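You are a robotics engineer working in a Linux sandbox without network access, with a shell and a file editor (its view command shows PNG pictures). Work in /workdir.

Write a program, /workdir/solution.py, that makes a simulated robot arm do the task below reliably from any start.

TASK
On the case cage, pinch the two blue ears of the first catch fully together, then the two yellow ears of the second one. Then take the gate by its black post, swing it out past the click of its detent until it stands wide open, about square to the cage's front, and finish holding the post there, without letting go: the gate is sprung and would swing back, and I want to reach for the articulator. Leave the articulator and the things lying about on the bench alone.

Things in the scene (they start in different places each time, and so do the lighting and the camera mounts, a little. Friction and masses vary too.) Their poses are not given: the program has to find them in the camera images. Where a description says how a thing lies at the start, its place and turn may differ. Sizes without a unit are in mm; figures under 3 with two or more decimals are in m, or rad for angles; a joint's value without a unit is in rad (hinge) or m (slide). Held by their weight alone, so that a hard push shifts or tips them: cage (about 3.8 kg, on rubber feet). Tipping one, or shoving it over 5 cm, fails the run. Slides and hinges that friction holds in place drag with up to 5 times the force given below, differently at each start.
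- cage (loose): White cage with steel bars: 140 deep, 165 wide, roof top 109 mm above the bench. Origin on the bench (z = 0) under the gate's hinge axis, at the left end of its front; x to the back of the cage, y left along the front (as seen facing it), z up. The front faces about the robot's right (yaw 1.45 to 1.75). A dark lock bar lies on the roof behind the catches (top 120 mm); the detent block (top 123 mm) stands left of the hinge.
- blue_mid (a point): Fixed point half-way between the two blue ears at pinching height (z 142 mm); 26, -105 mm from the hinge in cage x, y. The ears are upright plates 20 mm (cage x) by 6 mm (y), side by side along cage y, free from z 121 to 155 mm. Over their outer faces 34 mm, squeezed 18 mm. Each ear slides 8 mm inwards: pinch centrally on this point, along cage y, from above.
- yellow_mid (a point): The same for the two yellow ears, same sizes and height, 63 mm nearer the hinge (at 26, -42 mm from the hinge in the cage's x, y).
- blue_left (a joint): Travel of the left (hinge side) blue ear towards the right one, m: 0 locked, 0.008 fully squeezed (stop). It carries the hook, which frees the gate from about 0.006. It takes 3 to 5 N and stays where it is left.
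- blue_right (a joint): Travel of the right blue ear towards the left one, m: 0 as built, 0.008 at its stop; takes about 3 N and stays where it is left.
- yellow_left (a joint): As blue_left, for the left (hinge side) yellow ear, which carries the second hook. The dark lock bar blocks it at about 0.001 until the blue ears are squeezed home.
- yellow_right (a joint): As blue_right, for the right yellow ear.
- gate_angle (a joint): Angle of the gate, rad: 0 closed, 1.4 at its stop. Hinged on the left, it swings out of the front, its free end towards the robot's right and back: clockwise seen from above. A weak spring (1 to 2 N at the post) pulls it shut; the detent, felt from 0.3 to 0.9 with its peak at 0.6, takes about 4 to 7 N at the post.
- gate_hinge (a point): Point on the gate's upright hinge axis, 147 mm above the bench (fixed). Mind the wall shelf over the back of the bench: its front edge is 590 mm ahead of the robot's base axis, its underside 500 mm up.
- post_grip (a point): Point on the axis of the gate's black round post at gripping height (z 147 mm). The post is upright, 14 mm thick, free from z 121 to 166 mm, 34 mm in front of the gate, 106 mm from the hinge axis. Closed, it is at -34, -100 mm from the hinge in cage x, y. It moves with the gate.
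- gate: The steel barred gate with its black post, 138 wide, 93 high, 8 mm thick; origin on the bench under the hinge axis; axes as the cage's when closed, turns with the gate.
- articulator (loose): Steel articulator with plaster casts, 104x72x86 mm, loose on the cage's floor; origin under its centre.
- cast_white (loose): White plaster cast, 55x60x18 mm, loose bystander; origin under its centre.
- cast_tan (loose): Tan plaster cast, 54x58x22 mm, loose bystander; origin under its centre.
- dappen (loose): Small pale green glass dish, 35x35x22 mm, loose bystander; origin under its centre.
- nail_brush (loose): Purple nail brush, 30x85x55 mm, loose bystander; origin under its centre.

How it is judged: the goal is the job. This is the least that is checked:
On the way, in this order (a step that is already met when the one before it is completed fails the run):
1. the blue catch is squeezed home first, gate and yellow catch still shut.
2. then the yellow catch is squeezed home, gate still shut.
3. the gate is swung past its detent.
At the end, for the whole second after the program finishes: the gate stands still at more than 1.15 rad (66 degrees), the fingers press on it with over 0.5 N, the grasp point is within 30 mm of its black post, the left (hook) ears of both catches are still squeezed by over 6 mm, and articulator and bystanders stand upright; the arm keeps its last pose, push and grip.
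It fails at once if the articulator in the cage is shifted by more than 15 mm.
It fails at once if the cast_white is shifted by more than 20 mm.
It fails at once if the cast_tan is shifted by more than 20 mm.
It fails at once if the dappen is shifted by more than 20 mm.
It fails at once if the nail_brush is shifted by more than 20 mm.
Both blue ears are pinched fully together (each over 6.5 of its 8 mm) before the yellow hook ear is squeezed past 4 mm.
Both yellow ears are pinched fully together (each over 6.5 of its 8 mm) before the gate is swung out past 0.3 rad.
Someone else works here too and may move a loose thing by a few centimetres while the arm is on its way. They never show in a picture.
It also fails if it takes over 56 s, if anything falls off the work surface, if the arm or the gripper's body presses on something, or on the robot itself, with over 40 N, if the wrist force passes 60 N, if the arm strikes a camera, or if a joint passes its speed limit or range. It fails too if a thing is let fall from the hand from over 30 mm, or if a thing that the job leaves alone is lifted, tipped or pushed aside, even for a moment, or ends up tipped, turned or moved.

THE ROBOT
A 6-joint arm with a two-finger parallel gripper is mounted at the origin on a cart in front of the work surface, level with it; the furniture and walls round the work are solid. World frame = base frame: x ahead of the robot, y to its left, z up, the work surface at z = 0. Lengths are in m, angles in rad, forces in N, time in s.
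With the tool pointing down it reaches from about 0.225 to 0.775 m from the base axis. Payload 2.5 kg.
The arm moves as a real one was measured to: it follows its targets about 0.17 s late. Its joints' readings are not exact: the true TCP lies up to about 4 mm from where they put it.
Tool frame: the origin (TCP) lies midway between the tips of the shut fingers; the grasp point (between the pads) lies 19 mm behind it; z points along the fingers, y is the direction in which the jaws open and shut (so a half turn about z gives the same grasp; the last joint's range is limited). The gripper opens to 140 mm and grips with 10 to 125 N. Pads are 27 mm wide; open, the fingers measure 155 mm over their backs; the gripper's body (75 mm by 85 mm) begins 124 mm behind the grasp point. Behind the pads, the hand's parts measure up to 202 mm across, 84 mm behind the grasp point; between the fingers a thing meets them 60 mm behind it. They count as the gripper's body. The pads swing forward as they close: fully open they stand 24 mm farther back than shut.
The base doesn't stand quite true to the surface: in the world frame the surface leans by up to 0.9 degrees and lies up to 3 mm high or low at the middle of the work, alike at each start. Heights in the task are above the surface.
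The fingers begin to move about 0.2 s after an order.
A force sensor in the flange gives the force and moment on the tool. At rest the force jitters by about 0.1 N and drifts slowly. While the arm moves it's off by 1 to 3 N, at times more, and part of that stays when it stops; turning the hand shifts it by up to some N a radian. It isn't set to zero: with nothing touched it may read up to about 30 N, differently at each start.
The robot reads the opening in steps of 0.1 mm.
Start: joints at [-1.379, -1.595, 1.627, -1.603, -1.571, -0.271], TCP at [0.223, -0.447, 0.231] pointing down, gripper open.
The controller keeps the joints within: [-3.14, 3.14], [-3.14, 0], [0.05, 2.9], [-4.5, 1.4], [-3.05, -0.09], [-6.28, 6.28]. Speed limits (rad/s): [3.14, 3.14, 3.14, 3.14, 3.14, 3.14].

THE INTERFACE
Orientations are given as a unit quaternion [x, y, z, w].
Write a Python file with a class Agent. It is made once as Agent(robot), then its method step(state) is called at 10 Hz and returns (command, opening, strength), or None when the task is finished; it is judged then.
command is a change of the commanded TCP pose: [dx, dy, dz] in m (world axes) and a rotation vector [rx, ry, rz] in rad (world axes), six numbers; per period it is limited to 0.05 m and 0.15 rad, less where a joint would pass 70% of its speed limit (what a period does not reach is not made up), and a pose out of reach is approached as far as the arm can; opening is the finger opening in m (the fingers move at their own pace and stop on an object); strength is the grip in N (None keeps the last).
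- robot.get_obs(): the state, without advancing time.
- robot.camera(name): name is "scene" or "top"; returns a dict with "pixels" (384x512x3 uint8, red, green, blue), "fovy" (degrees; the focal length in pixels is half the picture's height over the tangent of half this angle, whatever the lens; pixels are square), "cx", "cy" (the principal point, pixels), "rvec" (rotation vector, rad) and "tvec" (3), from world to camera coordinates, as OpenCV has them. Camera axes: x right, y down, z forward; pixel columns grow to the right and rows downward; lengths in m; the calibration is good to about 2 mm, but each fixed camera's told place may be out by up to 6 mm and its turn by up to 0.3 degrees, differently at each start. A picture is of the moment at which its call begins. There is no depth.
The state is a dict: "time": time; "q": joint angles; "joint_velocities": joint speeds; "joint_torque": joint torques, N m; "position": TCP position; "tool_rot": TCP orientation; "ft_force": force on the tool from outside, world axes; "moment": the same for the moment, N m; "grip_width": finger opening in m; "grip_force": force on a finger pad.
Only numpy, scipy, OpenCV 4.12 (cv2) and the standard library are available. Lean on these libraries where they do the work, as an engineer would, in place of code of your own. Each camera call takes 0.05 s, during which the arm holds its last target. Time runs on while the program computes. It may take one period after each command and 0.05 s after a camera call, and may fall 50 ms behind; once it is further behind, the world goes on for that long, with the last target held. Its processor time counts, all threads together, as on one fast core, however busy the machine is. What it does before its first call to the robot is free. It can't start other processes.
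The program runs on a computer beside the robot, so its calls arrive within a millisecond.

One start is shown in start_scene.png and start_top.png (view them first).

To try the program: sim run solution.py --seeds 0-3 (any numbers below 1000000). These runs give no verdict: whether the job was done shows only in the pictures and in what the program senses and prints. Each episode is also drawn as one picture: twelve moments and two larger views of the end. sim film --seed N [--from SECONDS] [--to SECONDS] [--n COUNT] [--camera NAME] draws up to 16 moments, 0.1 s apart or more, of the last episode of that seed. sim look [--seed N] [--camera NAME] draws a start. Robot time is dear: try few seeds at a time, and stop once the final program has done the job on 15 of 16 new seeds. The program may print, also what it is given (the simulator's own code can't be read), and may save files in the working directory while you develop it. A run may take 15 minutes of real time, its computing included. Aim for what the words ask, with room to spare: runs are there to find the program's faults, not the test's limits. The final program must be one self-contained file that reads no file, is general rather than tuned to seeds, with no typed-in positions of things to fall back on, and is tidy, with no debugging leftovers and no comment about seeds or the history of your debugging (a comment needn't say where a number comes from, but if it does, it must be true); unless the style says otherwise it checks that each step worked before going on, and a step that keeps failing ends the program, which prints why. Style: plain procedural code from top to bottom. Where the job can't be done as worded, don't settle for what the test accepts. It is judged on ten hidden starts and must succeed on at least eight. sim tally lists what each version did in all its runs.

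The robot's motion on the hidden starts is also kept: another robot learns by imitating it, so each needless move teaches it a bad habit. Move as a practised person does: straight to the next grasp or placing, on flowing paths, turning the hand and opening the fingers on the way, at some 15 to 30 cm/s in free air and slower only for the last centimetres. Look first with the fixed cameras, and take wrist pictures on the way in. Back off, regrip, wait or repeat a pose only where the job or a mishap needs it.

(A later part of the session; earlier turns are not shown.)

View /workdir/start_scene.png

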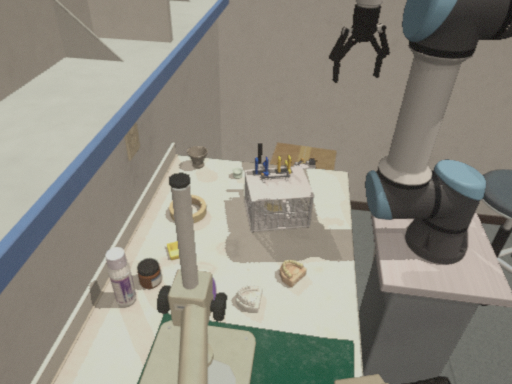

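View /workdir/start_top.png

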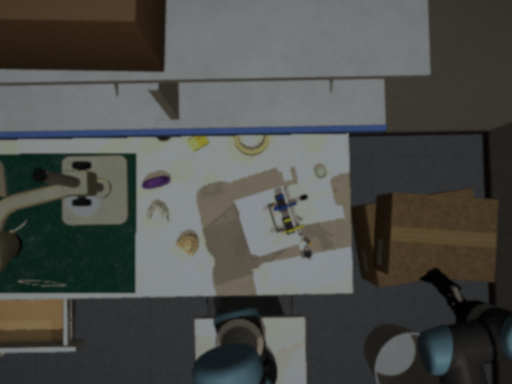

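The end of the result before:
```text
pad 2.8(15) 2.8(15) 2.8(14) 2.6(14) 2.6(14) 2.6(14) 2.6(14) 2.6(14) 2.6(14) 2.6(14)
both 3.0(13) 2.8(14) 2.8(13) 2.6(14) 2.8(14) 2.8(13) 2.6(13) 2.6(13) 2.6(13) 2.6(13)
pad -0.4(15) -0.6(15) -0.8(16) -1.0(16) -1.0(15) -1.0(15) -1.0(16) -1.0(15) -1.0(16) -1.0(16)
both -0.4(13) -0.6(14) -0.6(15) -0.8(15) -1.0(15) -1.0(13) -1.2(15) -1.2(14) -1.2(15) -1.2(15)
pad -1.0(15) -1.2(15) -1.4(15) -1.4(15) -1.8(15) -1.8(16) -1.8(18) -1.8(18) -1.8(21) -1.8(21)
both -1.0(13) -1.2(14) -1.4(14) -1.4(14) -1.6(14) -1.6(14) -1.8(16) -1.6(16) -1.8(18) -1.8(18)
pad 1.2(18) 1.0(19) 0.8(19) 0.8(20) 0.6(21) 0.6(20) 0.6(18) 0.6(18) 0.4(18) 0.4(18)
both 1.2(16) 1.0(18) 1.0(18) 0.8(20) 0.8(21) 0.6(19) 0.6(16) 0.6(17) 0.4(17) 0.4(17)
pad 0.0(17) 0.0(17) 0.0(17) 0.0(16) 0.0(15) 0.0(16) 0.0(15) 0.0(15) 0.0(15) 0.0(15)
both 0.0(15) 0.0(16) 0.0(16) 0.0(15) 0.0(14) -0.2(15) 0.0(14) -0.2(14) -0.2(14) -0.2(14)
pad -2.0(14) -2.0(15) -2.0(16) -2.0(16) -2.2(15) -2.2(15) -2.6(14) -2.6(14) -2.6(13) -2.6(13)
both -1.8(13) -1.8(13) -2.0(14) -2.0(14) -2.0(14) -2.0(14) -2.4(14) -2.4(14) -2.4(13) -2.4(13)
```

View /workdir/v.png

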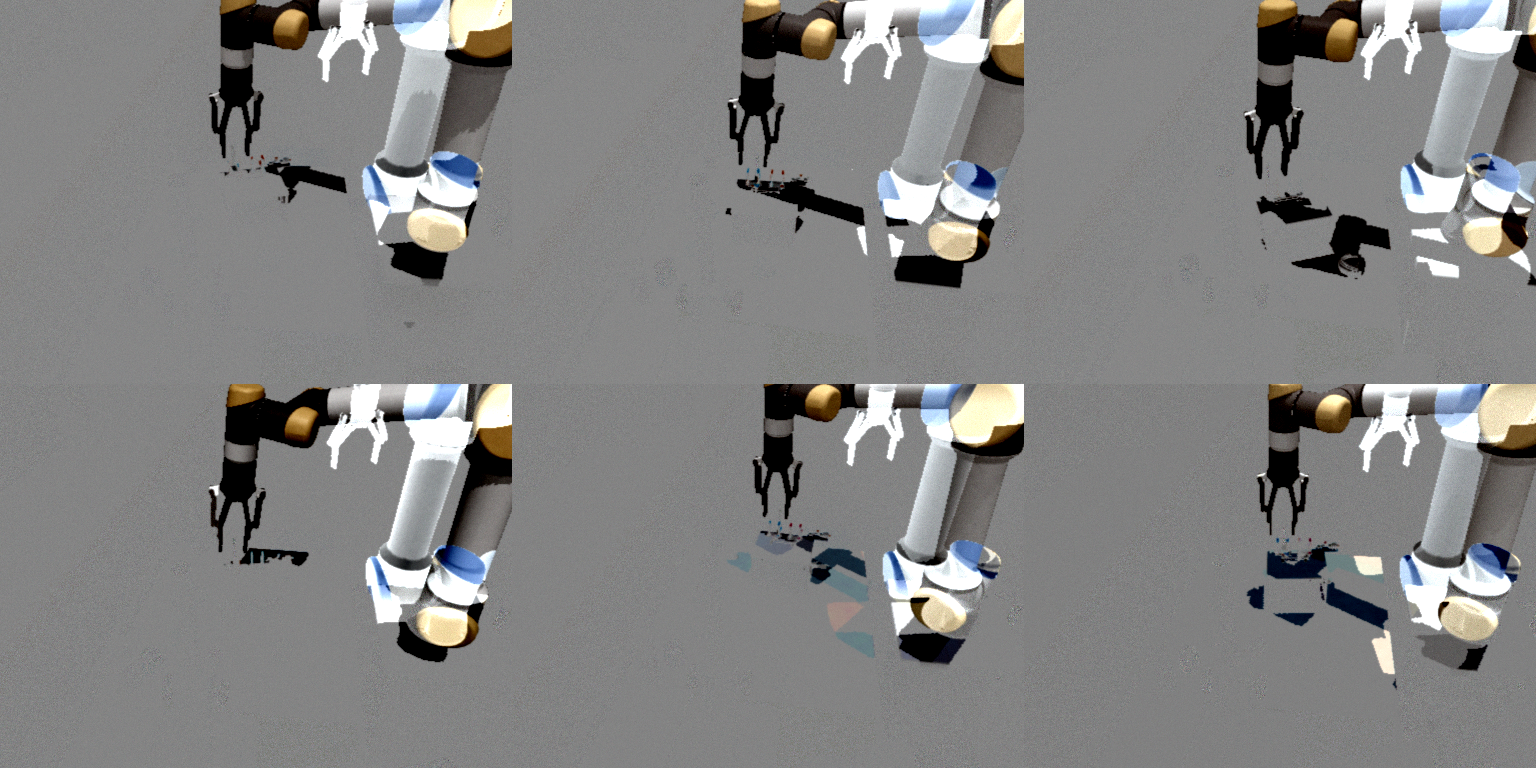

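```bash
cd /workdir; cat > solution.py <<'E'
"""Release the cage's blue and yellow catches, swing its gate open and hold it.

The cage is found by matching a model of its roof fittings in both fixed cameras.
On the way in, the fingers are matched in the same picture as the cage, which
cancels the sideways error of camera and arm. Touch does the rest.

A cage pose is [x, y, yaw] of the point between the blue ears. A hand pose is
[x, y, z, heading, lean along the jaws, lean across the jaws], its point being
the middle of the pads' contact. Times are counted in control periods (ticks).
"""
from types import SimpleNamespace

import cv2
import numpy as np
from scipy import ndimage, optimize
from scipy.spatial.transform import Rotation

cv2.setNumThreads(1)

# Points in the cage's frame, from the foot of the hinge.
GRIP_Z = 0.143
BLUE = np.array([0.026, -0.105, GRIP_Z])
YELLOW = np.array([0.026, -0.042, GRIP_Z])
POST = np.array([-0.034, -0.100, GRIP_Z])
HINGE = np.array([0.0, 0.0, GRIP_Z])

EARS_APART, EARS_HOME, POST_WIDTH = 0.034, 0.018, 0.014
EAR_OPENING = 0.056         # puts a finger midway between the two catches
POST_OPENING = 0.046        # puts a finger midway between the post and the ears
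OVER_EARS, OVER_POST = 0.183, 0.196     # hand heights that clear them
GATE_OPEN = 1.35            # just short of the stop

TIP = 0.012                 # from the middle of the contact to the TCP
WRIST_HEIGHT = 0.33         # of the wrist above the contact
WRIST_MAX_X = 0.52          # keeps the wrist clear of the shelf
SPEED = 0.02                # mean travel per tick in free air
MIN_MATCH = 4.0
ATTEMPTS = 3
UP = np.array([0.0, 0.0, 1.0, 0.0, 0.0, 0.0])


class Failure(Exception):
    """A step of the job cannot be completed."""


# ---------------------------------------------------------------- vision

def box(x0, x1, y0, y1, z0, z1, blue=0.0, dark=0.0):
    """Fill a box given in mm with rows of [x, y, z, blueness, darkness]."""
    axes = [np.linspace(lo, hi, 2 * max(1, round((hi - lo) / step)) + 1)[1::2] / 1000
            for lo, hi, step in ((x0, x1, 4), (y0, y1, 4), (z0, z1, 6))]
    points = np.stack(np.meshgrid(*axes), -1).reshape(-1, 3)
    return np.c_[points, np.tile([blue, dark], (len(points), 1))]


FITTINGS = np.vstack([
    box(16, 36, -122, -116, 119, 155, blue=0.5),    # blue ears, hook and cam
    box(16, 36, -94, -88, 119, 155, blue=0.5),
    box(-14, 16, -94, -88, 113, 119, blue=1),
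    box(36, 48, -98, -88, 113, 119, blue=1),
    box(16, 36, -59, -53, 119, 155, blue=-0.5),     # yellow ears, hook and tail
    box(16, 36, -31, -25, 119, 155, blue=-0.5),
    box(-14, 16, -31, -25, 113, 119, blue=-1),
    box(36, 45, -31, -25, 113, 119, blue=-1),
    box(14, 38, -129, -81, 109, 115, dark=0.3),     # plates under the ears
    box(14, 38, -66, -18, 109, 115, dark=0.3),
    box(56, 62, -108, -32, 114, 120, dark=0.6),     # lock bar
    box(-9, 9, 37, 55, 111, 123, dark=0.4),         # detent block
    box(-40, -28, -106, -94, 121, 166, dark=0.2),   # post
])
FINGER = box(-12, 12, 0, 10, -75, -20)[:, :3]       # tool frame, jaws shut


def to_world(cage, points):
    turn = Rotation.from_euler("z", cage[2]).as_matrix()
    return (points - BLUE * [1, 1, 0]) @ turn.T + [cage[0], cage[1], 0.0]


def project(camera, points):
    focal = len(camera["pixels"]) / 2 / np.tan(np.radians(camera["fovy"]) / 2)
    local = points @ cv2.Rodrigues(camera["rvec"])[0].T + camera["tvec"]
    return focal * local[..., :2] / local[..., 2:] + [camera["cx"], camera["cy"]]


def take_picture(robot, name):
    """A camera record with band-passed maps of blueness and darkness added."""
    camera = dict(robot.camera(name))
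    red, green, blue = cv2.split(camera["pixels"].astype(np.float32))
    camera["maps"] = [cv2.GaussianBlur(m, (0, 0), 0.7) - cv2.GaussianBlur(m, (0, 0), 3)
                      for m in (blue - (red + green) / 2, -(red + green + blue) / 6)]
    return camera


def sample(image, pixels):
    return ndimage.map_coordinates(image, pixels[:, ::-1].T, order=1)


def find_cage(camera, guess, reach, turn):
    """The cage pose within `reach` pixels and `turn` rad of a guess, or None."""
    best = -np.inf
    for yaw in guess[2] + np.arange(-turn, turn + 0.01, 0.08):
        pixels = project(camera, to_world([*guess[:2], yaw], FITTINGS[:, :3]))
        corner = np.floor(pixels.min(0)).astype(int)
        cells = np.round(pixels - corner).astype(int)
        size = cells.max(0) + 1
        lo, hi = np.maximum(corner - reach, 0), corner + size + reach
        scores = 0
        for image, weights in zip(camera["maps"], FITTINGS[:, 3:].T):
            template = np.zeros(size[::-1], np.float32)
            np.add.at(template, (cells[:, 1], cells[:, 0]), weights)
            scores += cv2.matchTemplate(image[lo[1]:hi[1], lo[0]:hi[0]], template, cv2.TM_CCORR)
        _, score, _, peak = cv2.minMaxLoc(scores)
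        if score > best:
            best, best_yaw, shift = score, yaw, lo + peak - corner

    pixel = project(camera, to_world(guess, BLUE)) + shift
    place = optimize.least_squares(
        lambda xy: project(camera, np.r_[xy, GRIP_Z]) - pixel, guess[:2]).x

    def mismatch(cage):
        pixels = project(camera, to_world(cage, FITTINGS[:, :3]))
        return -sum(np.mean(sample(image, pixels) * weights)
                    for image, weights in zip(camera["maps"], FITTINGS[:, 3:].T))

    start = np.r_[place, best_yaw]
    simplex = start + np.vstack([np.zeros(3), np.diag([0.003, 0.003, 0.03])])
    fit = optimize.minimize(mismatch, start, method="Nelder-Mead",
                            options={"initial_simplex": simplex, "xatol": 5e-4, "fatol": 0.01})
    return fit.x if -fit.fun > MIN_MATCH else None


def finger_shift(camera, state):
    """Pixel columns by which the fingers appear right of where the arm puts them."""
    finger = FINGER + [0, state["grip_width"] / 2, 0]
    both = Rotation.from_quat(state["tool_rot"]).apply(np.vstack([finger, finger * [1, -1, 1]]))
    pixels = project(camera, state["position"] + both)
    shifts = np.arange(-8, 8.1, 0.2)
    return shifts[np.argmax([sample(camera["maps"][1], pixels + [s, 0]).mean() for s in shifts])]


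def first_look(robot):
    """The cage pose from both cameras, and what to add to the scene camera's own fits."""
    ahead = np.array([0.5, -0.1, np.pi / 2])
    for _ in range(ATTEMPTS):
        top = find_cage(take_picture(robot, "top"), ahead, 90, 0.8)
        if top is None:
            continue
        camera = take_picture(robot, "scene")
        scene = find_cage(camera, top, 15, 0.16)
        if scene is None:
            continue
        eye = -cv2.Rodrigues(camera["rvec"])[0].T @ camera["tvec"]
        sight = (scene[:2] - eye[:2]) / np.linalg.norm(scene[:2] - eye[:2])
        gap = top - scene
        bias = np.r_[sight * (sight @ gap[:2]) / 2, gap[2]]
        return np.r_[(top[:2] + scene[:2]) / 2, top[2]], bias
    raise Failure("the cameras do not show the cage's catches")


def look_again(robot, cage, bias):
    """The cage's present pose, lined up with the fingers as the scene camera sees them."""
    for _ in range(ATTEMPTS):
        state = robot.get_obs()
        camera = take_picture(robot, "scene")
        camera["cx"] += finger_shift(camera, state)
        seen = find_cage(camera, cage, 35, 0.32)
        if seen is not None:
            return seen + bias
    raise Failure("lost sight of the cage's catches")


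# ---------------------------------------------------------------- motion

def orientation(pose):
    return Rotation.from_euler("ZYX", pose[3:]) * Rotation.from_euler("xz", [np.pi, -np.pi / 2])


def tcp(pose):
    return pose[:3] + orientation(pose).apply([0, 0, TIP])


def direction(angle):
    return np.array([np.cos(angle), np.sin(angle), 0.0])


def shelf_lean(point):
    """The lean towards the robot that keeps the wrist off the shelf."""
    return -max(0.0, point[0] - WRIST_MAX_X) / WRIST_HEIGHT


def ear_pose(cage, ears):
    point = to_world(cage, ears)
    return np.r_[point, cage[2] - np.pi / 2, shelf_lean(point), 0.0]


def post_pose(cage):
    """The hand on the shut gate's post, its jaws along the post's way."""
    point = to_world(cage, POST)
    return np.r_[point, cage[2] + np.arctan2(POST[1], POST[0]) + np.pi / 2, 0.0, shelf_lean(point)]


def at_height(pose, z):
    return pose + UP * (z - pose[2])


def ease(fraction):
    u = np.clip(fraction, 0.0, 1.0)
    return u * u * (3 - 2 * u)


def command(arm, pose):
    """Send the hand to a pose for one tick."""
    turn = (orientation(pose) * orientation(arm.pose).inv()).as_rotvec()
    change = np.r_[tcp(pose) - tcp(arm.pose), turn]
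    arm.pose = pose
    yield change, arm.opening, arm.strength


def plan(arm, goal, ticks, delay=0):
    """Add a leg from the planned end to `goal`. Legs that overlap in time blend."""
    end = arm.pose + sum(leg.way * (1 - ease(leg.age / leg.ticks)) for leg in arm.legs)
    arm.legs.append(SimpleNamespace(way=goal - end, ticks=ticks, age=-delay))


def advance(arm, ticks=1):
    """Follow the planned legs, or hold still if there are none."""
    for _ in range(ticks):
        pose = arm.pose.copy()
        for leg in arm.legs:
            pose += leg.way * (ease((leg.age + 1) / leg.ticks) - ease(leg.age / leg.ticks))
            leg.age += 1
        arm.legs = [leg for leg in arm.legs if leg.age < leg.ticks]
        yield from command(arm, pose)


def give_way(force, slack, gain, limit):
    """How far to move in one tick with a force, ignoring the sensor's slack."""
    return np.clip(gain * (force - np.clip(force, -slack, slack)), -limit, limit)


# ---------------------------------------------------------------- steps

def descend(arm, pose):
    """Lower the open fingers round a part. If they land on something, rise and return False."""
    above = arm.pose[2]
    rest = arm.state["ft_force"][2]
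    plan(arm, pose, 8)
    for _ in range(10):
        yield from advance(arm)
        if arm.state["ft_force"][2] - rest > 8.0:
            arm.legs = []
            yield from command(arm, arm.pose + UP * max(0.0, arm.state["position"][2] - tcp(arm.pose)[2]))
            plan(arm, at_height(arm.pose, max(above, OVER_POST)), 6)
            yield from advance(arm, 8)
            return False
    return True


def close_centred(arm, first_touch, home, strength):
    """Close the fingers, giving way along the jaws so that the cage is not pushed.

    Returns the force sensor's reading from before the touch.
    """
    jaws = direction(arm.pose[3])
    arm.strength = strength
    arm.opening = first_touch + 0.010
    yield from advance(arm, 2)
    rest = arm.state["ft_force"].copy()
    for _ in range(50):
        width = arm.state["grip_width"]
        push = (arm.state["ft_force"] - rest) @ jaws
        if abs(push) < 10.0:
            arm.opening = max(arm.opening - 0.003, home - 0.008)
        yield from command(arm, arm.pose + np.r_[jaws * give_way(push, 1.5, 6e-5, 0.0012), 0, 0, 0])
        stalled = arm.opening < home and abs(arm.state["grip_width"] - width) < 0.00015
        if stalled and abs(push) < 4.0:
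            break
    return rest


def release(arm, opening):
    arm.opening = opening
    held = arm.state["grip_width"]
    for _ in range(10):
        yield from advance(arm)
        if arm.state["grip_width"] > held + 0.001:
            return
    raise Failure("the fingers do not open")


def pinch(arm, name):
    """Squeeze the ears between the fingers to their stops."""
    home = EARS_HOME + 2 * TIP * abs(arm.pose[4])   # leaning pads touch on their edges
    for strength in (40, 70, 100):
        yield from close_centred(arm, min(EARS_APART, arm.state["grip_width"] - 0.010), home, strength)
        width = arm.state["grip_width"]
        if width < EARS_HOME - 0.004:
            raise Failure(f"the fingers missed the {name} ears")
        if width < home + 0.001:
            return
    raise Failure(f"the {name} ears stick at {width * 1000:.1f} mm")


def felt_cage(arm, cage, point):
    """The cage pose, corrected along the jaws by where they have closed on `point`."""
    jaws = direction(arm.pose[3])
    return cage + jaws * (jaws @ (arm.pose[:3] - to_world(cage, point)))


def swing(arm, hinge, rest):
    """Carry the post round the hinge, letting the radial force correct the hinge's place."""
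    start = arm.pose.copy()
    radius = np.hypot(*POST[:2])
    ticks = 22
    for tick in range(1, ticks + 6):
        heading = start[3] - GATE_OPEN * ease(tick / ticks)
        outward = direction(heading - np.pi / 2)
        force = arm.state["ft_force"] - rest
        if force @ direction(heading) > 20.0:
            raise Failure(f"the gate jams at {start[3] - heading:.2f} rad")
        if abs(arm.state["grip_width"] - POST_WIDTH) > 0.004:
            raise Failure("the post slipped out of the fingers")
        hinge = hinge + outward * give_way(force @ outward, 2.0, 1e-4, 0.0015)
        yield from command(arm, np.r_[hinge + radius * outward, heading, start[4:]])


# ---------------------------------------------------------------- the job

def job(robot, arm):
    cage, bias = first_look(robot)

    # Travel to the blue ears, looking twice on the way in case the cage is moved.
    arm.opening = EAR_OPENING
    goal = at_height(ear_pose(cage, BLUE), OVER_POST)
    ticks = int(np.linalg.norm(goal[:3] - arm.pose[:3]) / SPEED) + 2
    plan(arm, goal, ticks)
    yield from advance(arm, ticks - 8)
    cage = look_again(robot, cage, bias)
    plan(arm, at_height(ear_pose(cage, BLUE), OVER_POST), 8)
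    yield from advance(arm, 7)
    for _ in range(ATTEMPTS + 1):
        before, cage = cage, look_again(robot, cage, bias)
        goal = at_height(ear_pose(cage, BLUE), OVER_POST)
        if np.linalg.norm((cage - before) * [1, 1, 0.1]) > 0.008:
            plan(arm, goal, 6)
            yield from advance(arm, 6)
            continue
        plan(arm, goal, 3)
        if (yield from descend(arm, ear_pose(cage, BLUE))):
            break
    else:
        raise Failure("cannot get the fingers down beside the blue ears")
    yield from pinch(arm, "blue")
    cage = felt_cage(arm, cage, BLUE)

    # Hop over to the yellow ears.
    yield from release(arm, EAR_OPENING)
    plan(arm, at_height(arm.pose, OVER_EARS), 5)
    plan(arm, at_height(ear_pose(cage, YELLOW), OVER_EARS), 6, delay=3)
    yield from advance(arm, 6)
    if not (yield from descend(arm, ear_pose(cage, YELLOW))):
        raise Failure("cannot get the fingers down beside the yellow ears")
    yield from pinch(arm, "yellow")
    cage = felt_cage(arm, cage, YELLOW)

    # Hop over to the post, turning the hand on the way.
    yield from release(arm, POST_OPENING)
    plan(arm, at_height(arm.pose, OVER_POST), 6)
    plan(arm, at_height(post_pose(cage), OVER_POST), 13, delay=3)
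    yield from advance(arm, 13)
    if not (yield from descend(arm, post_pose(cage))):
        raise Failure("cannot get the fingers down beside the post")
    rest = yield from close_centred(arm, POST_WIDTH + 0.006, POST_WIDTH, 30)
    if abs(arm.state["grip_width"] - POST_WIDTH) > 0.004:
        raise Failure("the fingers missed the post")
    cage = felt_cage(arm, cage, POST)

    yield from swing(arm, to_world(cage, HINGE), rest)
    print("Both catches are released; holding the gate open.")


class Agent:
    def __init__(self, robot):
        state = robot.get_obs()
        tool = Rotation.from_quat(state["tool_rot"])
        jaws = tool.apply([0, -1, 0])
        pose = np.r_[state["position"] - tool.apply([0, 0, TIP]), np.arctan2(jaws[1], jaws[0]), 0, 0]
        self.arm = SimpleNamespace(state=state, pose=pose, legs=[],
                                   opening=state["grip_width"], strength=40)
        self.job = job(robot, self.arm)

    def step(self, state):
        self.arm.state = state
        try:
            return next(self.job, None)
        except Failure as reason:
            print(f"Stopped: {reason}.")
            return None
E
cat > dev/logger.py <<'E'

import pickle as _pk, time as _t
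_A=Agent; _ev=[]
def _wrap(n):
    f=globals()[n]
    def g(*a,**k):
        r=f(*a,**k); _ev.append((n,r)); return r
    globals()[n]=g
for _n in ('first_look','look_again','felt_cage','finger_shift'): _wrap(_n)
class Agent(_A):
    def __init__(s,r): s.r=r; s.log=[]; s.p0=r.camera('scene'); super().__init__(r)
    def step(s,st):
        g=s.job; nm=[]
        while g is not None and hasattr(g,'gi_code'): nm.append(g.gi_code.co_name); g=g.gi_yieldfrom
        s.log.append((st,s.arm.pose.copy(),s.arm.opening,'/'.join(n for n in nm[1:] if n!='command')))
        o=super().step(st)
        if o is None:
            tag=_t.time_ns()%10**12
            _pk.dump((s.log,_ev,s.p0,s.r.camera('scene'),s.r.camera('top')),open(f'/workdir/data/r{tag}.pkl','wb'))
            print(tag)
            for n,r in _ev: print(n,np.round(r,4).tolist())
        return o
E
cat > dev/show.py <<'E'
import sys,pickle,numpy as np; sys.path.insert(0,'.')
import solution as S
log=pickle.load(open(f'data/r{sys.argv[1]}.pkl','rb'))[0]
for st,p,o,n in log[int(sys.argv[2]) if len(sys.argv)>2 else 20:]:
    j=S.direction(p[3]); k=S.direction(p[3]-np.pi/2); F=st['ft_force']-log[0][0]['ft_force']
    print('%5.2f %-28s cmd %s err %s F %5.1f %5.1f %5.1f  o %.1f w %.1f g %.1f'%(st['time'],n[-28:],(p[:4]*[1e3,1e3,1e3,57.3]).round(1),((st['position']-S.tcp(p))*1e3).round(1),F@j,F@k,F[2],o*1e3,st['grip_width']*1e3,st['grip_force']))
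E
cat solution.py dev/logger.py > dev/t.py; sim run dev/t.py --seeds 0-1
```

```text
seed 0: ran (10.45 s)
  peaks (forces smoothed over 0.04 s; joint_speed as a share of its limit): {'wrist_N': 12.79, 'joint_speed': 0.22}
  printed:
    Stopped: the fingers missed the yellow ears.
    79531393521
    first_look [[0.5337, -0.0786, 1.868], [-0.0001, 0.0007, 0.0231]]
    finger_shift 2.8
    look_again [0.5362, -0.0786, 1.8721]
    finger_shift 2.6
    look_again [0.5356, -0.0786, 1.8656]
    felt_cage [0.5362, -0.0784, 1.8656]
seed 1: ran (7.35 s)
  peaks (forces smoothed over 0.04 s; joint_speed as a share of its limit): {'wrist_N': 19.88, 'joint_speed': 0.23}
  printed:
    Stopped: the fingers missed the blue ears.
    77277626969
    first_look [[0.5256, 0.0445, 1.961], [-0.0002, 0.0016, 0.0122]]
    finger_shift -1.4
    look_again [0.5253, 0.0445, 1.9621]
    finger_shift -1.8
    look_again [0.5243, 0.0445, 1.9583]
seed 0 drawn, picture: /workdir/pics/film_24_0.png
seed 1 drawn, picture: /workdir/pics/film_24_1.png
2 run
```

```bash
cd /workdir; python3 dev/show.py 79531393521; python3 dev/show.py 77277626969 30
```

View /workdir/pics/film_24_0.png

```text
 2.20 advance                      cmd [ 492.1 -128.5  202.4   18.3] err [-20.8 -25.1   3.2] F  -1.2  -0.1  -0.0  o 56.0 w 56.0 g 0.0
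 2.30 advance                      cmd [ 504.5 -114.3  200.6   18. ] err [-19.9 -23.8   3.1] F   0.4  -0.9   0.3  o 56.0 w 56.0 g 0.0
 2.40 advance                      cmd [ 515.2 -102.1  199.    17.8] err [-18.  -21.2   2.7] F   0.5  -0.1  -0.9  o 56.0 w 56.0 g 0.0
 2.50 advance                      cmd [524.  -92.2 197.7  17.5] err [-15.4 -17.9   2.3] F   0.2   0.4  -0.7  o 56.0 w 56.0 g 0.0
 2.60 advance                      cmd [530.6 -84.8 196.8  17.4] err [-12.3 -14.2   1.8] F   0.3   0.5  -0.4  o 56.0 w 56.0 g 0.0
 2.70 advance                      cmd [534.8 -80.2 196.2  17.3] err [ -8.8 -10.    1.3] F   0.6  -0.3  -1.1  o 56.0 w 56.0 g 0.0
 2.85 descend/advance              cmd [536.1 -78.6 193.7  17.2] err [-3.2 -3.7  2.6] F   0.1   1.0   0.2  o 56.0 w 56.0 g 0.0
 2.95 descend/advance              cmd [535.8 -78.6 187.7  17. ] err [-0.9 -1.4  6.7] F   1.2   0.2   0.8  o 56.0 w 56.0 g 0.0
 3.05 descend/advance              cmd [535.6 -78.6 179.2  16.9] err [-0.  -0.5 10.9] F   1.4   0.7   0.6  o 56.0 w 56.0 g 0.0
 3.15 descend/advance              cmd [535.6 -78.6 169.5  16.9] err [ 0.1 -0.2 13.7] F   0.8   0.7  -0.3  o 56.0 w 56.0 g 0.0
 3.25 descend/advance              cmd [535.6 -78.6 159.8  16.9] err [ 0.1 -0.1 14.8] F   0.8   0.7   1.1  o 56.0 w 56.0 g 0.0
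 3.35 descend/advance              cmd [535.6 -78.6 151.3  16.9] err [ 0.1 -0.1 14. ] F   0.1   1.0   0.7  o 56.0 w 56.0 g 0.0
 3.45 descend/advance              cmd [535.6 -78.6 145.3  16.9] err [ 0.  -0.  11.2] F   0.2  -0.0   0.6  o 56.0 w 56.0 g 0.0
 3.55 descend/advance              cmd [535.6 -78.6 143.   16.9] err [-0.   0.   6.5] F   0.6   0.3  -0.6  o 56.0 w 56.0 g 0.0
 3.65 descend/advance              cmd [535.6 -78.6 143.   16.9] err [-0.   0.   2.4] F   0.5   0.3  -0.6  o 56.0 w 56.0 g 0.0
 3.75 descend/advance              cmd [535.6 -78.6 143.   16.9] err [-0.1  0.   0.7] F   0.8   0.1  -0.9  o 56.0 w 56.0 g 0.0
 3.85 pinch/close_centred/advance  cmd [535.6 -78.6 143.   16.9] err [-0.   0.   0.2] F   0.5   0.4  -0.0  o 44.0 w 56.0 g 0.0
 3.95 pinch/close_centred/advance  cmd [535.6 -78.6 143.   16.9] err [-0.   0.   0.1] F   0.6   0.3  -0.1  o 44.0 w 56.0 g 0.0
 4.05 pinch/close_centred          cmd [535.6 -78.6 143.   16.9] err [-0.  0.  0.] F   0.5   0.4  -0.3  o 41.0 w 44.1 g 0.0
 4.15 pinch/close_centred          cmd [535.6 -78.6 143.   16.9] err [-0.  0.  0.] F   0.2  -0.3   0.2  o 38.0 w 44.0 g 0.0
 4.25 pinch/close_centred          cmd [535.6 -78.6 143.   16.9] err [ 0.  0. -0.] F   0.6   0.1   0.1  o 35.0 w 41.0 g 0.0
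 4.35 pinch/close_centred          cmd [535.6 -78.6 143.   16.9] err [ 0.  0. -0.] F   0.5   0.4   0.3  o 32.0 w 38.0 g 0.0
 4.45 pinch/close_centred          cmd [535.6 -78.6 143.   16.9] err [0.4 0.1 0.2] F   4.5   0.2  -0.7  o 29.0 w 35.1 g 2.3
 4.55 pinch/close_centred          cmd [535.7 -78.6 143.   16.9] err [-0.2 -0.1  0.2] F  -1.8  -0.9   5.2  o 26.0 w 32.2 g 6.3
 4.65 pinch/close_centred          cmd [535.7 -78.6 143.   16.9] err [-0.1 -0.1  0.3] F  -2.6  -1.2   6.2  o 23.0 w 29.3 g 6.8
 4.75 pinch/close_centred          cmd [535.6 -78.6 143.   16.9] err [ 0.  -0.1  0.4] F  -2.9  -0.8   7.1  o 20.0 w 26.3 g 6.8
 4.85 pinch/close_centred          cmd [535.5 -78.6 143.   16.9] err [ 0.1 -0.1  0.4] F  -2.9  -0.6   6.7  o 17.0 w 23.3 g 6.8
 4.95 pinch/close_centred          cmd [535.4 -78.7 143.   16.9] err [ 0.2 -0.1  0.4] F  -1.9  -0.9   6.2  o 14.0 w 20.2 g 7.3
 5.05 pinch/close_centred          cmd [535.3 -78.7 143.   16.9] err [0.8 0.1 0.5] F   4.7   0.1   3.5  o 11.1 w 17.5 g 14.1
 5.15 pinch/close_centred          cmd [535.5 -78.6 143.   16.9] err [0.8 0.1 0.7] F   6.5   0.1   4.4  o 11.1 w 15.2 g 32.7
 5.25 pinch/close_centred          cmd [535.7 -78.6 143.   16.9] err [0.6 0.1 0.7] F   6.1   0.5   5.3  o 11.1 w 14.4 g 39.3
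 5.35 pinch/close_centred          cmd [536.  -78.5 143.   16.9] err [0.5 0.1 0.7] F   5.6  -0.8   6.7  o 11.1 w 14.4 g 39.2
 5.45 pinch/close_centred          cmd [536.2 -78.4 143.   16.9] err [0.3 0.  0.7] F   3.7  -0.7   7.2  o 11.1 w 14.4 g 39.0
 5.55 pinch/close_centred          cmd [536.2 -78.4 143.   16.9] err [0.3 0.  0.7] F   2.4  -0.6   8.3  o 11.1 w 14.4 g 38.9
 5.65 release/advance              cmd [536.2 -78.4 143.   16.9] err [0.4 0.  0.7] F   1.3  -1.2   8.5  o 56.0 w 14.4 g 38.9
 5.75 release/advance              cmd [536.2 -78.4 143.   16.9] err [0.4 0.  0.7] F   1.2  -0.9   8.1  o 56.0 w 14.4 g 38.8
 5.85 release/advance              cmd [536.2 -78.4 143.   16.9] err [-0.   0.   0.1] F   0.3   0.2  -0.3  o 56.0 w 36.7 g 0.0
 5.95 advance                      cmd [536.2 -78.4 147.2  16.9] err [-0.1  0.  -3.9] F   0.8   0.5  -0.6  o 56.0 w 55.8 g 0.0
 6.05 advance                      cmd [536.2 -78.4 157.1  16.9] err [ -0.1   0.1 -11.1] F   0.3   0.0  -1.0  o 56.0 w 56.0 g 0.0
 6.15 advance                      cmd [536.2 -78.4 168.9  16.9] err [ -0.1   0.  -16. ] F   1.0   0.1  -0.8  o 56.0 w 56.0 g 0.0
 6.25 advance                      cmd [531.8 -79.8 178.8  16.9] err [  4.2   1.1 -16.1] F   0.4   0.1  -0.6  o 56.0 w 56.0 g 0.0
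 6.35 advance                      cmd [520.6 -83.1 183.   16.9] err [ 12.4   3.6 -10.5] F   1.6   0.2   0.7  o 56.0 w 56.0 g 0.0
 6.45 advance                      cmd [506.1 -87.6 183.   16.9] err [19.2  5.6 -3.9] F   1.5  -0.2   0.1  o 56.0 w 56.0 g 0.0
 6.55 descend/advance              cmd [491.6 -92.  181.3  16.9] err [21.9  6.4  0.4] F   0.1   0.6  -0.1  o 56.0 w 56.0 g 0.0
 6.65 descend/advance              cmd [480.4 -95.4 176.8  16.9] err [19.7  5.7  4.7] F   1.5   0.7  -0.2  o 56.0 w 56.0 g 0.0
 6.75 descend/advance              cmd [476.  -96.7 170.3  16.9] err [12.3  3.5  8.2] F   0.4   0.2   0.6  o 56.0 w 56.0 g 0.0
 6.85 descend/advance              cmd [476.  -96.7 163.   16.9] err [ 4.8  1.3 10.4] F   1.2   0.4   0.5  o 56.0 w 56.0 g 0.0
 6.95 descend/advance              cmd [476.  -96.7 155.7  16.9] err [ 1.6  0.4 11.2] F   0.0   0.2   0.9  o 56.0 w 56.0 g 0.0
 7.05 descend/advance              cmd [476.  -96.7 149.2  16.9] err [ 0.5  0.1 10.6] F   0.4   0.9   0.5  o 56.0 w 56.0 g 0.0
 7.15 descend/advance              cmd [476.  -96.7 144.7  16.9] err [0.2 0.  8.5] F   0.6   0.0   0.6  o 56.0 w 56.0 g 0.0
 7.25 descend/advance              cmd [476.  -96.7 143.   16.9] err [0. 0. 5.] F   0.8   0.3  -1.3  o 56.0 w 56.0 g 0.0
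 7.35 descend/advance              cmd [476.  -96.7 143.   16.9] err [-0.   0.   1.8] F   1.1   0.4   0.1  o 56.0 w 56.0 g 0.0
 7.45 descend/advance              cmd [476.  -96.7 143.   16.9] err [-0.   0.   0.6] F   1.0   0.9  -0.2  o 56.0 w 56.0 g 0.0
 7.55 pinch/close_centred/advance  cmd [476.  -96.7 143.   16.9] err [-0.   0.   0.2] F   1.0   0.5   0.2  o 44.0 w 56.0 g 0.0
 7.65 pinch/close_centred/advance  cmd [476.  -96.7 143.   16.9] err [-0.  0.  0.] F   1.2   0.7   0.0  o 44.0 w 56.0 g 0.0
 7.75 pinch/close_centred          cmd [476.  -96.7 143.   16.9] err [0. 0. 0.] F   1.1   0.4  -0.5  o 41.0 w 44.1 g 0.0
 7.85 pinch/close_centred          cmd [476.  -96.7 143.   16.9] err [0. 0. 0.] F   1.1   0.6  -0.4  o 38.0 w 44.0 g 0.0
 7.95 pinch/close_centred          cmd [476.  -96.7 143.   16.9] err [ 0.  0. -0.] F   1.5   0.4  -0.2  o 35.0 w 41.0 g 0.0
 8.05 pinch/close_centred          cmd [476.  -96.7 143.   16.9] err [ 0.  0. -0.] F   1.5   0.2  -0.5  o 32.0 w 38.0 g 0.0
 8.15 pinch/close_centred          cmd [476.  -96.7 143.   16.9] err [0. 0. 0.] F   1.5   0.2  -0.0  o 29.0 w 35.0 g 0.0
 8.25 pinch/close_centred          cmd [476.  -96.7 143.   16.9] err [0.3 0.1 0.1] F   3.8   0.7   0.4  o 26.0 w 32.2 g 5.4
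 8.35 pinch/close_centred          cmd [476.  -96.7 143.   16.9] err [0.3 0.1 0.2] F   3.6   0.1   2.2  o 23.0 w 29.3 g 5.5
 8.45 pinch/close_centred          cmd [476.1 -96.7 143.   16.9] err [0.4 0.1 0.3] F   3.9  -0.7   3.5  o 20.0 w 26.2 g 5.5
 8.55 pinch/close_centred          cmd [476.2 -96.6 143.   16.9] err [0.4 0.1 0.4] F   3.5  -0.9   4.0  o 17.0 w 23.2 g 5.5
 8.65 pinch/close_centred          cmd [476.2 -96.6 143.   16.9] err [0.5 0.1 0.5] F   3.7  -0.7   4.9  o 14.0 w 20.2 g 5.4
 8.75 pinch/close_centred          cmd [476.3 -96.6 143.   16.9] err [ 0.  -0.1  0.5] F  -2.1  -2.2   9.3  o 11.0 w 17.4 g 8.4
 8.85 pinch/close_centred          cmd [476.2 -96.6 143.   16.9] err [ 0.2 -0.   0.6] F  -1.3  -2.4  11.2  o 10.0 w 15.1 g 27.5
 8.95 pinch/close_centred          cmd [476.1 -96.7 143.   16.9] err [0.4 0.  0.7] F  -0.9  -2.8  11.8  o 10.0 w 13.6 g 40.0
 9.05 pinch/close_centred          cmd [476.1 -96.7 143.   16.9] err [ 0.4 -0.   0.7] F  -0.5  -2.1  11.2  o 10.0 w 13.6 g 40.0
 3.25 descend/advance              cmd [525.   44.5 193.7  22.4] err [-2.  -3.7  2.5] F   0.9  -0.1  -0.8  o 56.0 w 56.0 g 0.0
 3.35 descend/advance              cmd [524.5  44.5 187.7  22.3] err [-0.2 -1.4  6.7] F  -1.0   0.2   0.3  o 56.0 w 56.0 g 0.0
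 3.45 descend/advance              cmd [524.3  44.5 179.2  22.2] err [ 0.3 -0.5 10.8] F  -0.0  -0.8   1.0  o 56.0 w 56.0 g 0.0
 3.55 descend/advance              cmd [524.3  44.5 169.5  22.2] err [ 0.3 -0.2 13.7] F   1.0  -0.7  -0.3  o 56.0 w 56.0 g 0.0
 3.65 descend/advance              cmd [524.3  44.5 159.8  22.2] err [ 0.2 -0.1 14.8] F  -0.3  -0.3  -0.6  o 56.0 w 56.0 g 0.0
 3.75 descend/advance              cmd [524.3  44.5 151.3  22.2] err [ 0.1 -0.  14. ] F   1.3  -0.2  -0.6  o 56.0 w 56.0 g 0.0
 3.85 descend/advance              cmd [524.3  44.5 145.3  22.2] err [ 0.1 -0.  11.2] F   0.5  -0.5  -0.5  o 56.0 w 56.0 g 0.0
 3.95 descend/advance              cmd [524.3  44.5 143.   22.2] err [-0.   0.   6.5] F  -0.4  -0.1  -0.9  o 56.0 w 56.0 g 0.0
 4.05 descend/advance              cmd [524.3  44.5 143.   22.2] err [-0.  -0.   2.5] F  -0.2  -0.8  -0.4  o 56.0 w 56.0 g 0.0
 4.15 descend/advance              cmd [524.3  44.5 143.   22.2] err [-0.1  0.   0.7] F   0.3  -0.3  -0.4  o 56.0 w 56.0 g 0.0
 4.25 pinch/close_centred/advance  cmd [524.3  44.5 143.   22.2] err [-0.   0.   0.2] F  -0.1  -0.2  -0.6  o 44.0 w 56.0 g 0.0
 4.35 pinch/close_centred/advance  cmd [524.3  44.5 143.   22.2] err [-0.  -0.   0.1] F  -0.4  -0.9  -0.0  o 44.0 w 56.0 g 0.0
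 4.45 pinch/close_centred          cmd [524.3  44.5 143.   22.2] err [-0. -0.  0.] F  -0.4  -0.4  -0.4  o 41.0 w 44.1 g 0.0
 4.55 pinch/close_centred          cmd [524.3  44.5 143.   22.2] err [ 0. -0.  0.] F  -0.2  -0.6  -0.5  o 38.0 w 44.0 g 0.0
 4.65 pinch/close_centred          cmd [524.3  44.5 143.   22.2] err [0. 0. 0.] F  -0.4  -0.2  -0.2  o 35.0 w 41.0 g 0.0
 4.75 pinch/close_centred          cmd [524.3  44.5 143.   22.2] err [0. 0. 0.] F   0.0  -0.8  -0.4  o 32.0 w 38.0 g 0.0
 4.85 pinch/close_centred          cmd [524.3  44.5 143.   22.2] err [-0.2 -0.1 -0. ] F  -2.1  -0.7   1.5  o 29.0 w 35.1 g 1.2
 4.95 pinch/close_centred          cmd [524.3  44.5 143.   22.2] err [0.1 0.  0.1] F   0.8  -0.2   1.1  o 26.0 w 32.2 g 5.0
 5.05 pinch/close_centred          cmd [524.3  44.5 143.   22.2] err [0.7 0.3 0.3] F   6.7  -0.0  -0.6  o 23.0 w 29.3 g 8.1
 5.15 pinch/close_centred          cmd [524.6  44.7 143.   22.2] err [0.5 0.2 0.4] F   7.0  -0.2   0.7  o 20.0 w 26.3 g 8.3
 5.25 pinch/close_centred          cmd [524.9  44.8 143.   22.2] err [0.4 0.2 0.5] F   6.3  -0.6   1.3  o 17.0 w 23.3 g 8.1
 5.35 pinch/close_centred          cmd [525.2  44.9 143.   22.2] err [ 0.  -0.1  0.5] F   1.0  -1.3   5.8  o 14.0 w 20.5 g 11.4
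 5.45 pinch/close_centred          cmd [525.2  44.9 143.   22.2] err [-0.4 -0.3  0.5] F  -8.1  -2.3  12.3  o 11.0 w 17.6 g 16.1
 5.55 pinch/close_centred          cmd [524.8  44.8 143.   22.2] err [-0.3 -0.3  0.6] F -11.3  -3.1  15.8  o 10.3 w 15.1 g 28.0
 5.65 pinch/close_centred          cmd [524.3  44.6 143.   22.2] err [ 0.3 -0.1  0.7] F  -9.2  -2.8  15.0  o 10.3 w 13.6 g 40.0
 5.75 pinch/close_centred          cmd [523.9  44.4 143.   22.2] err [0.5 0.  0.7] F  -5.8  -2.4  13.4  o 10.3 w 13.6 g 40.1
 5.85 pinch/close_centred          cmd [523.7  44.3 143.   22.2] err [0.6 0.1 0.7] F  -3.2  -1.9  11.8  o 10.3 w 13.6 g 40.3
 5.95 pinch/close_centred          cmd [523.6  44.3 143.   22.2] err [0.5 0.1 0.7] F  -1.4  -1.9  10.4  o 10.3 w 13.6 g 40.4
```

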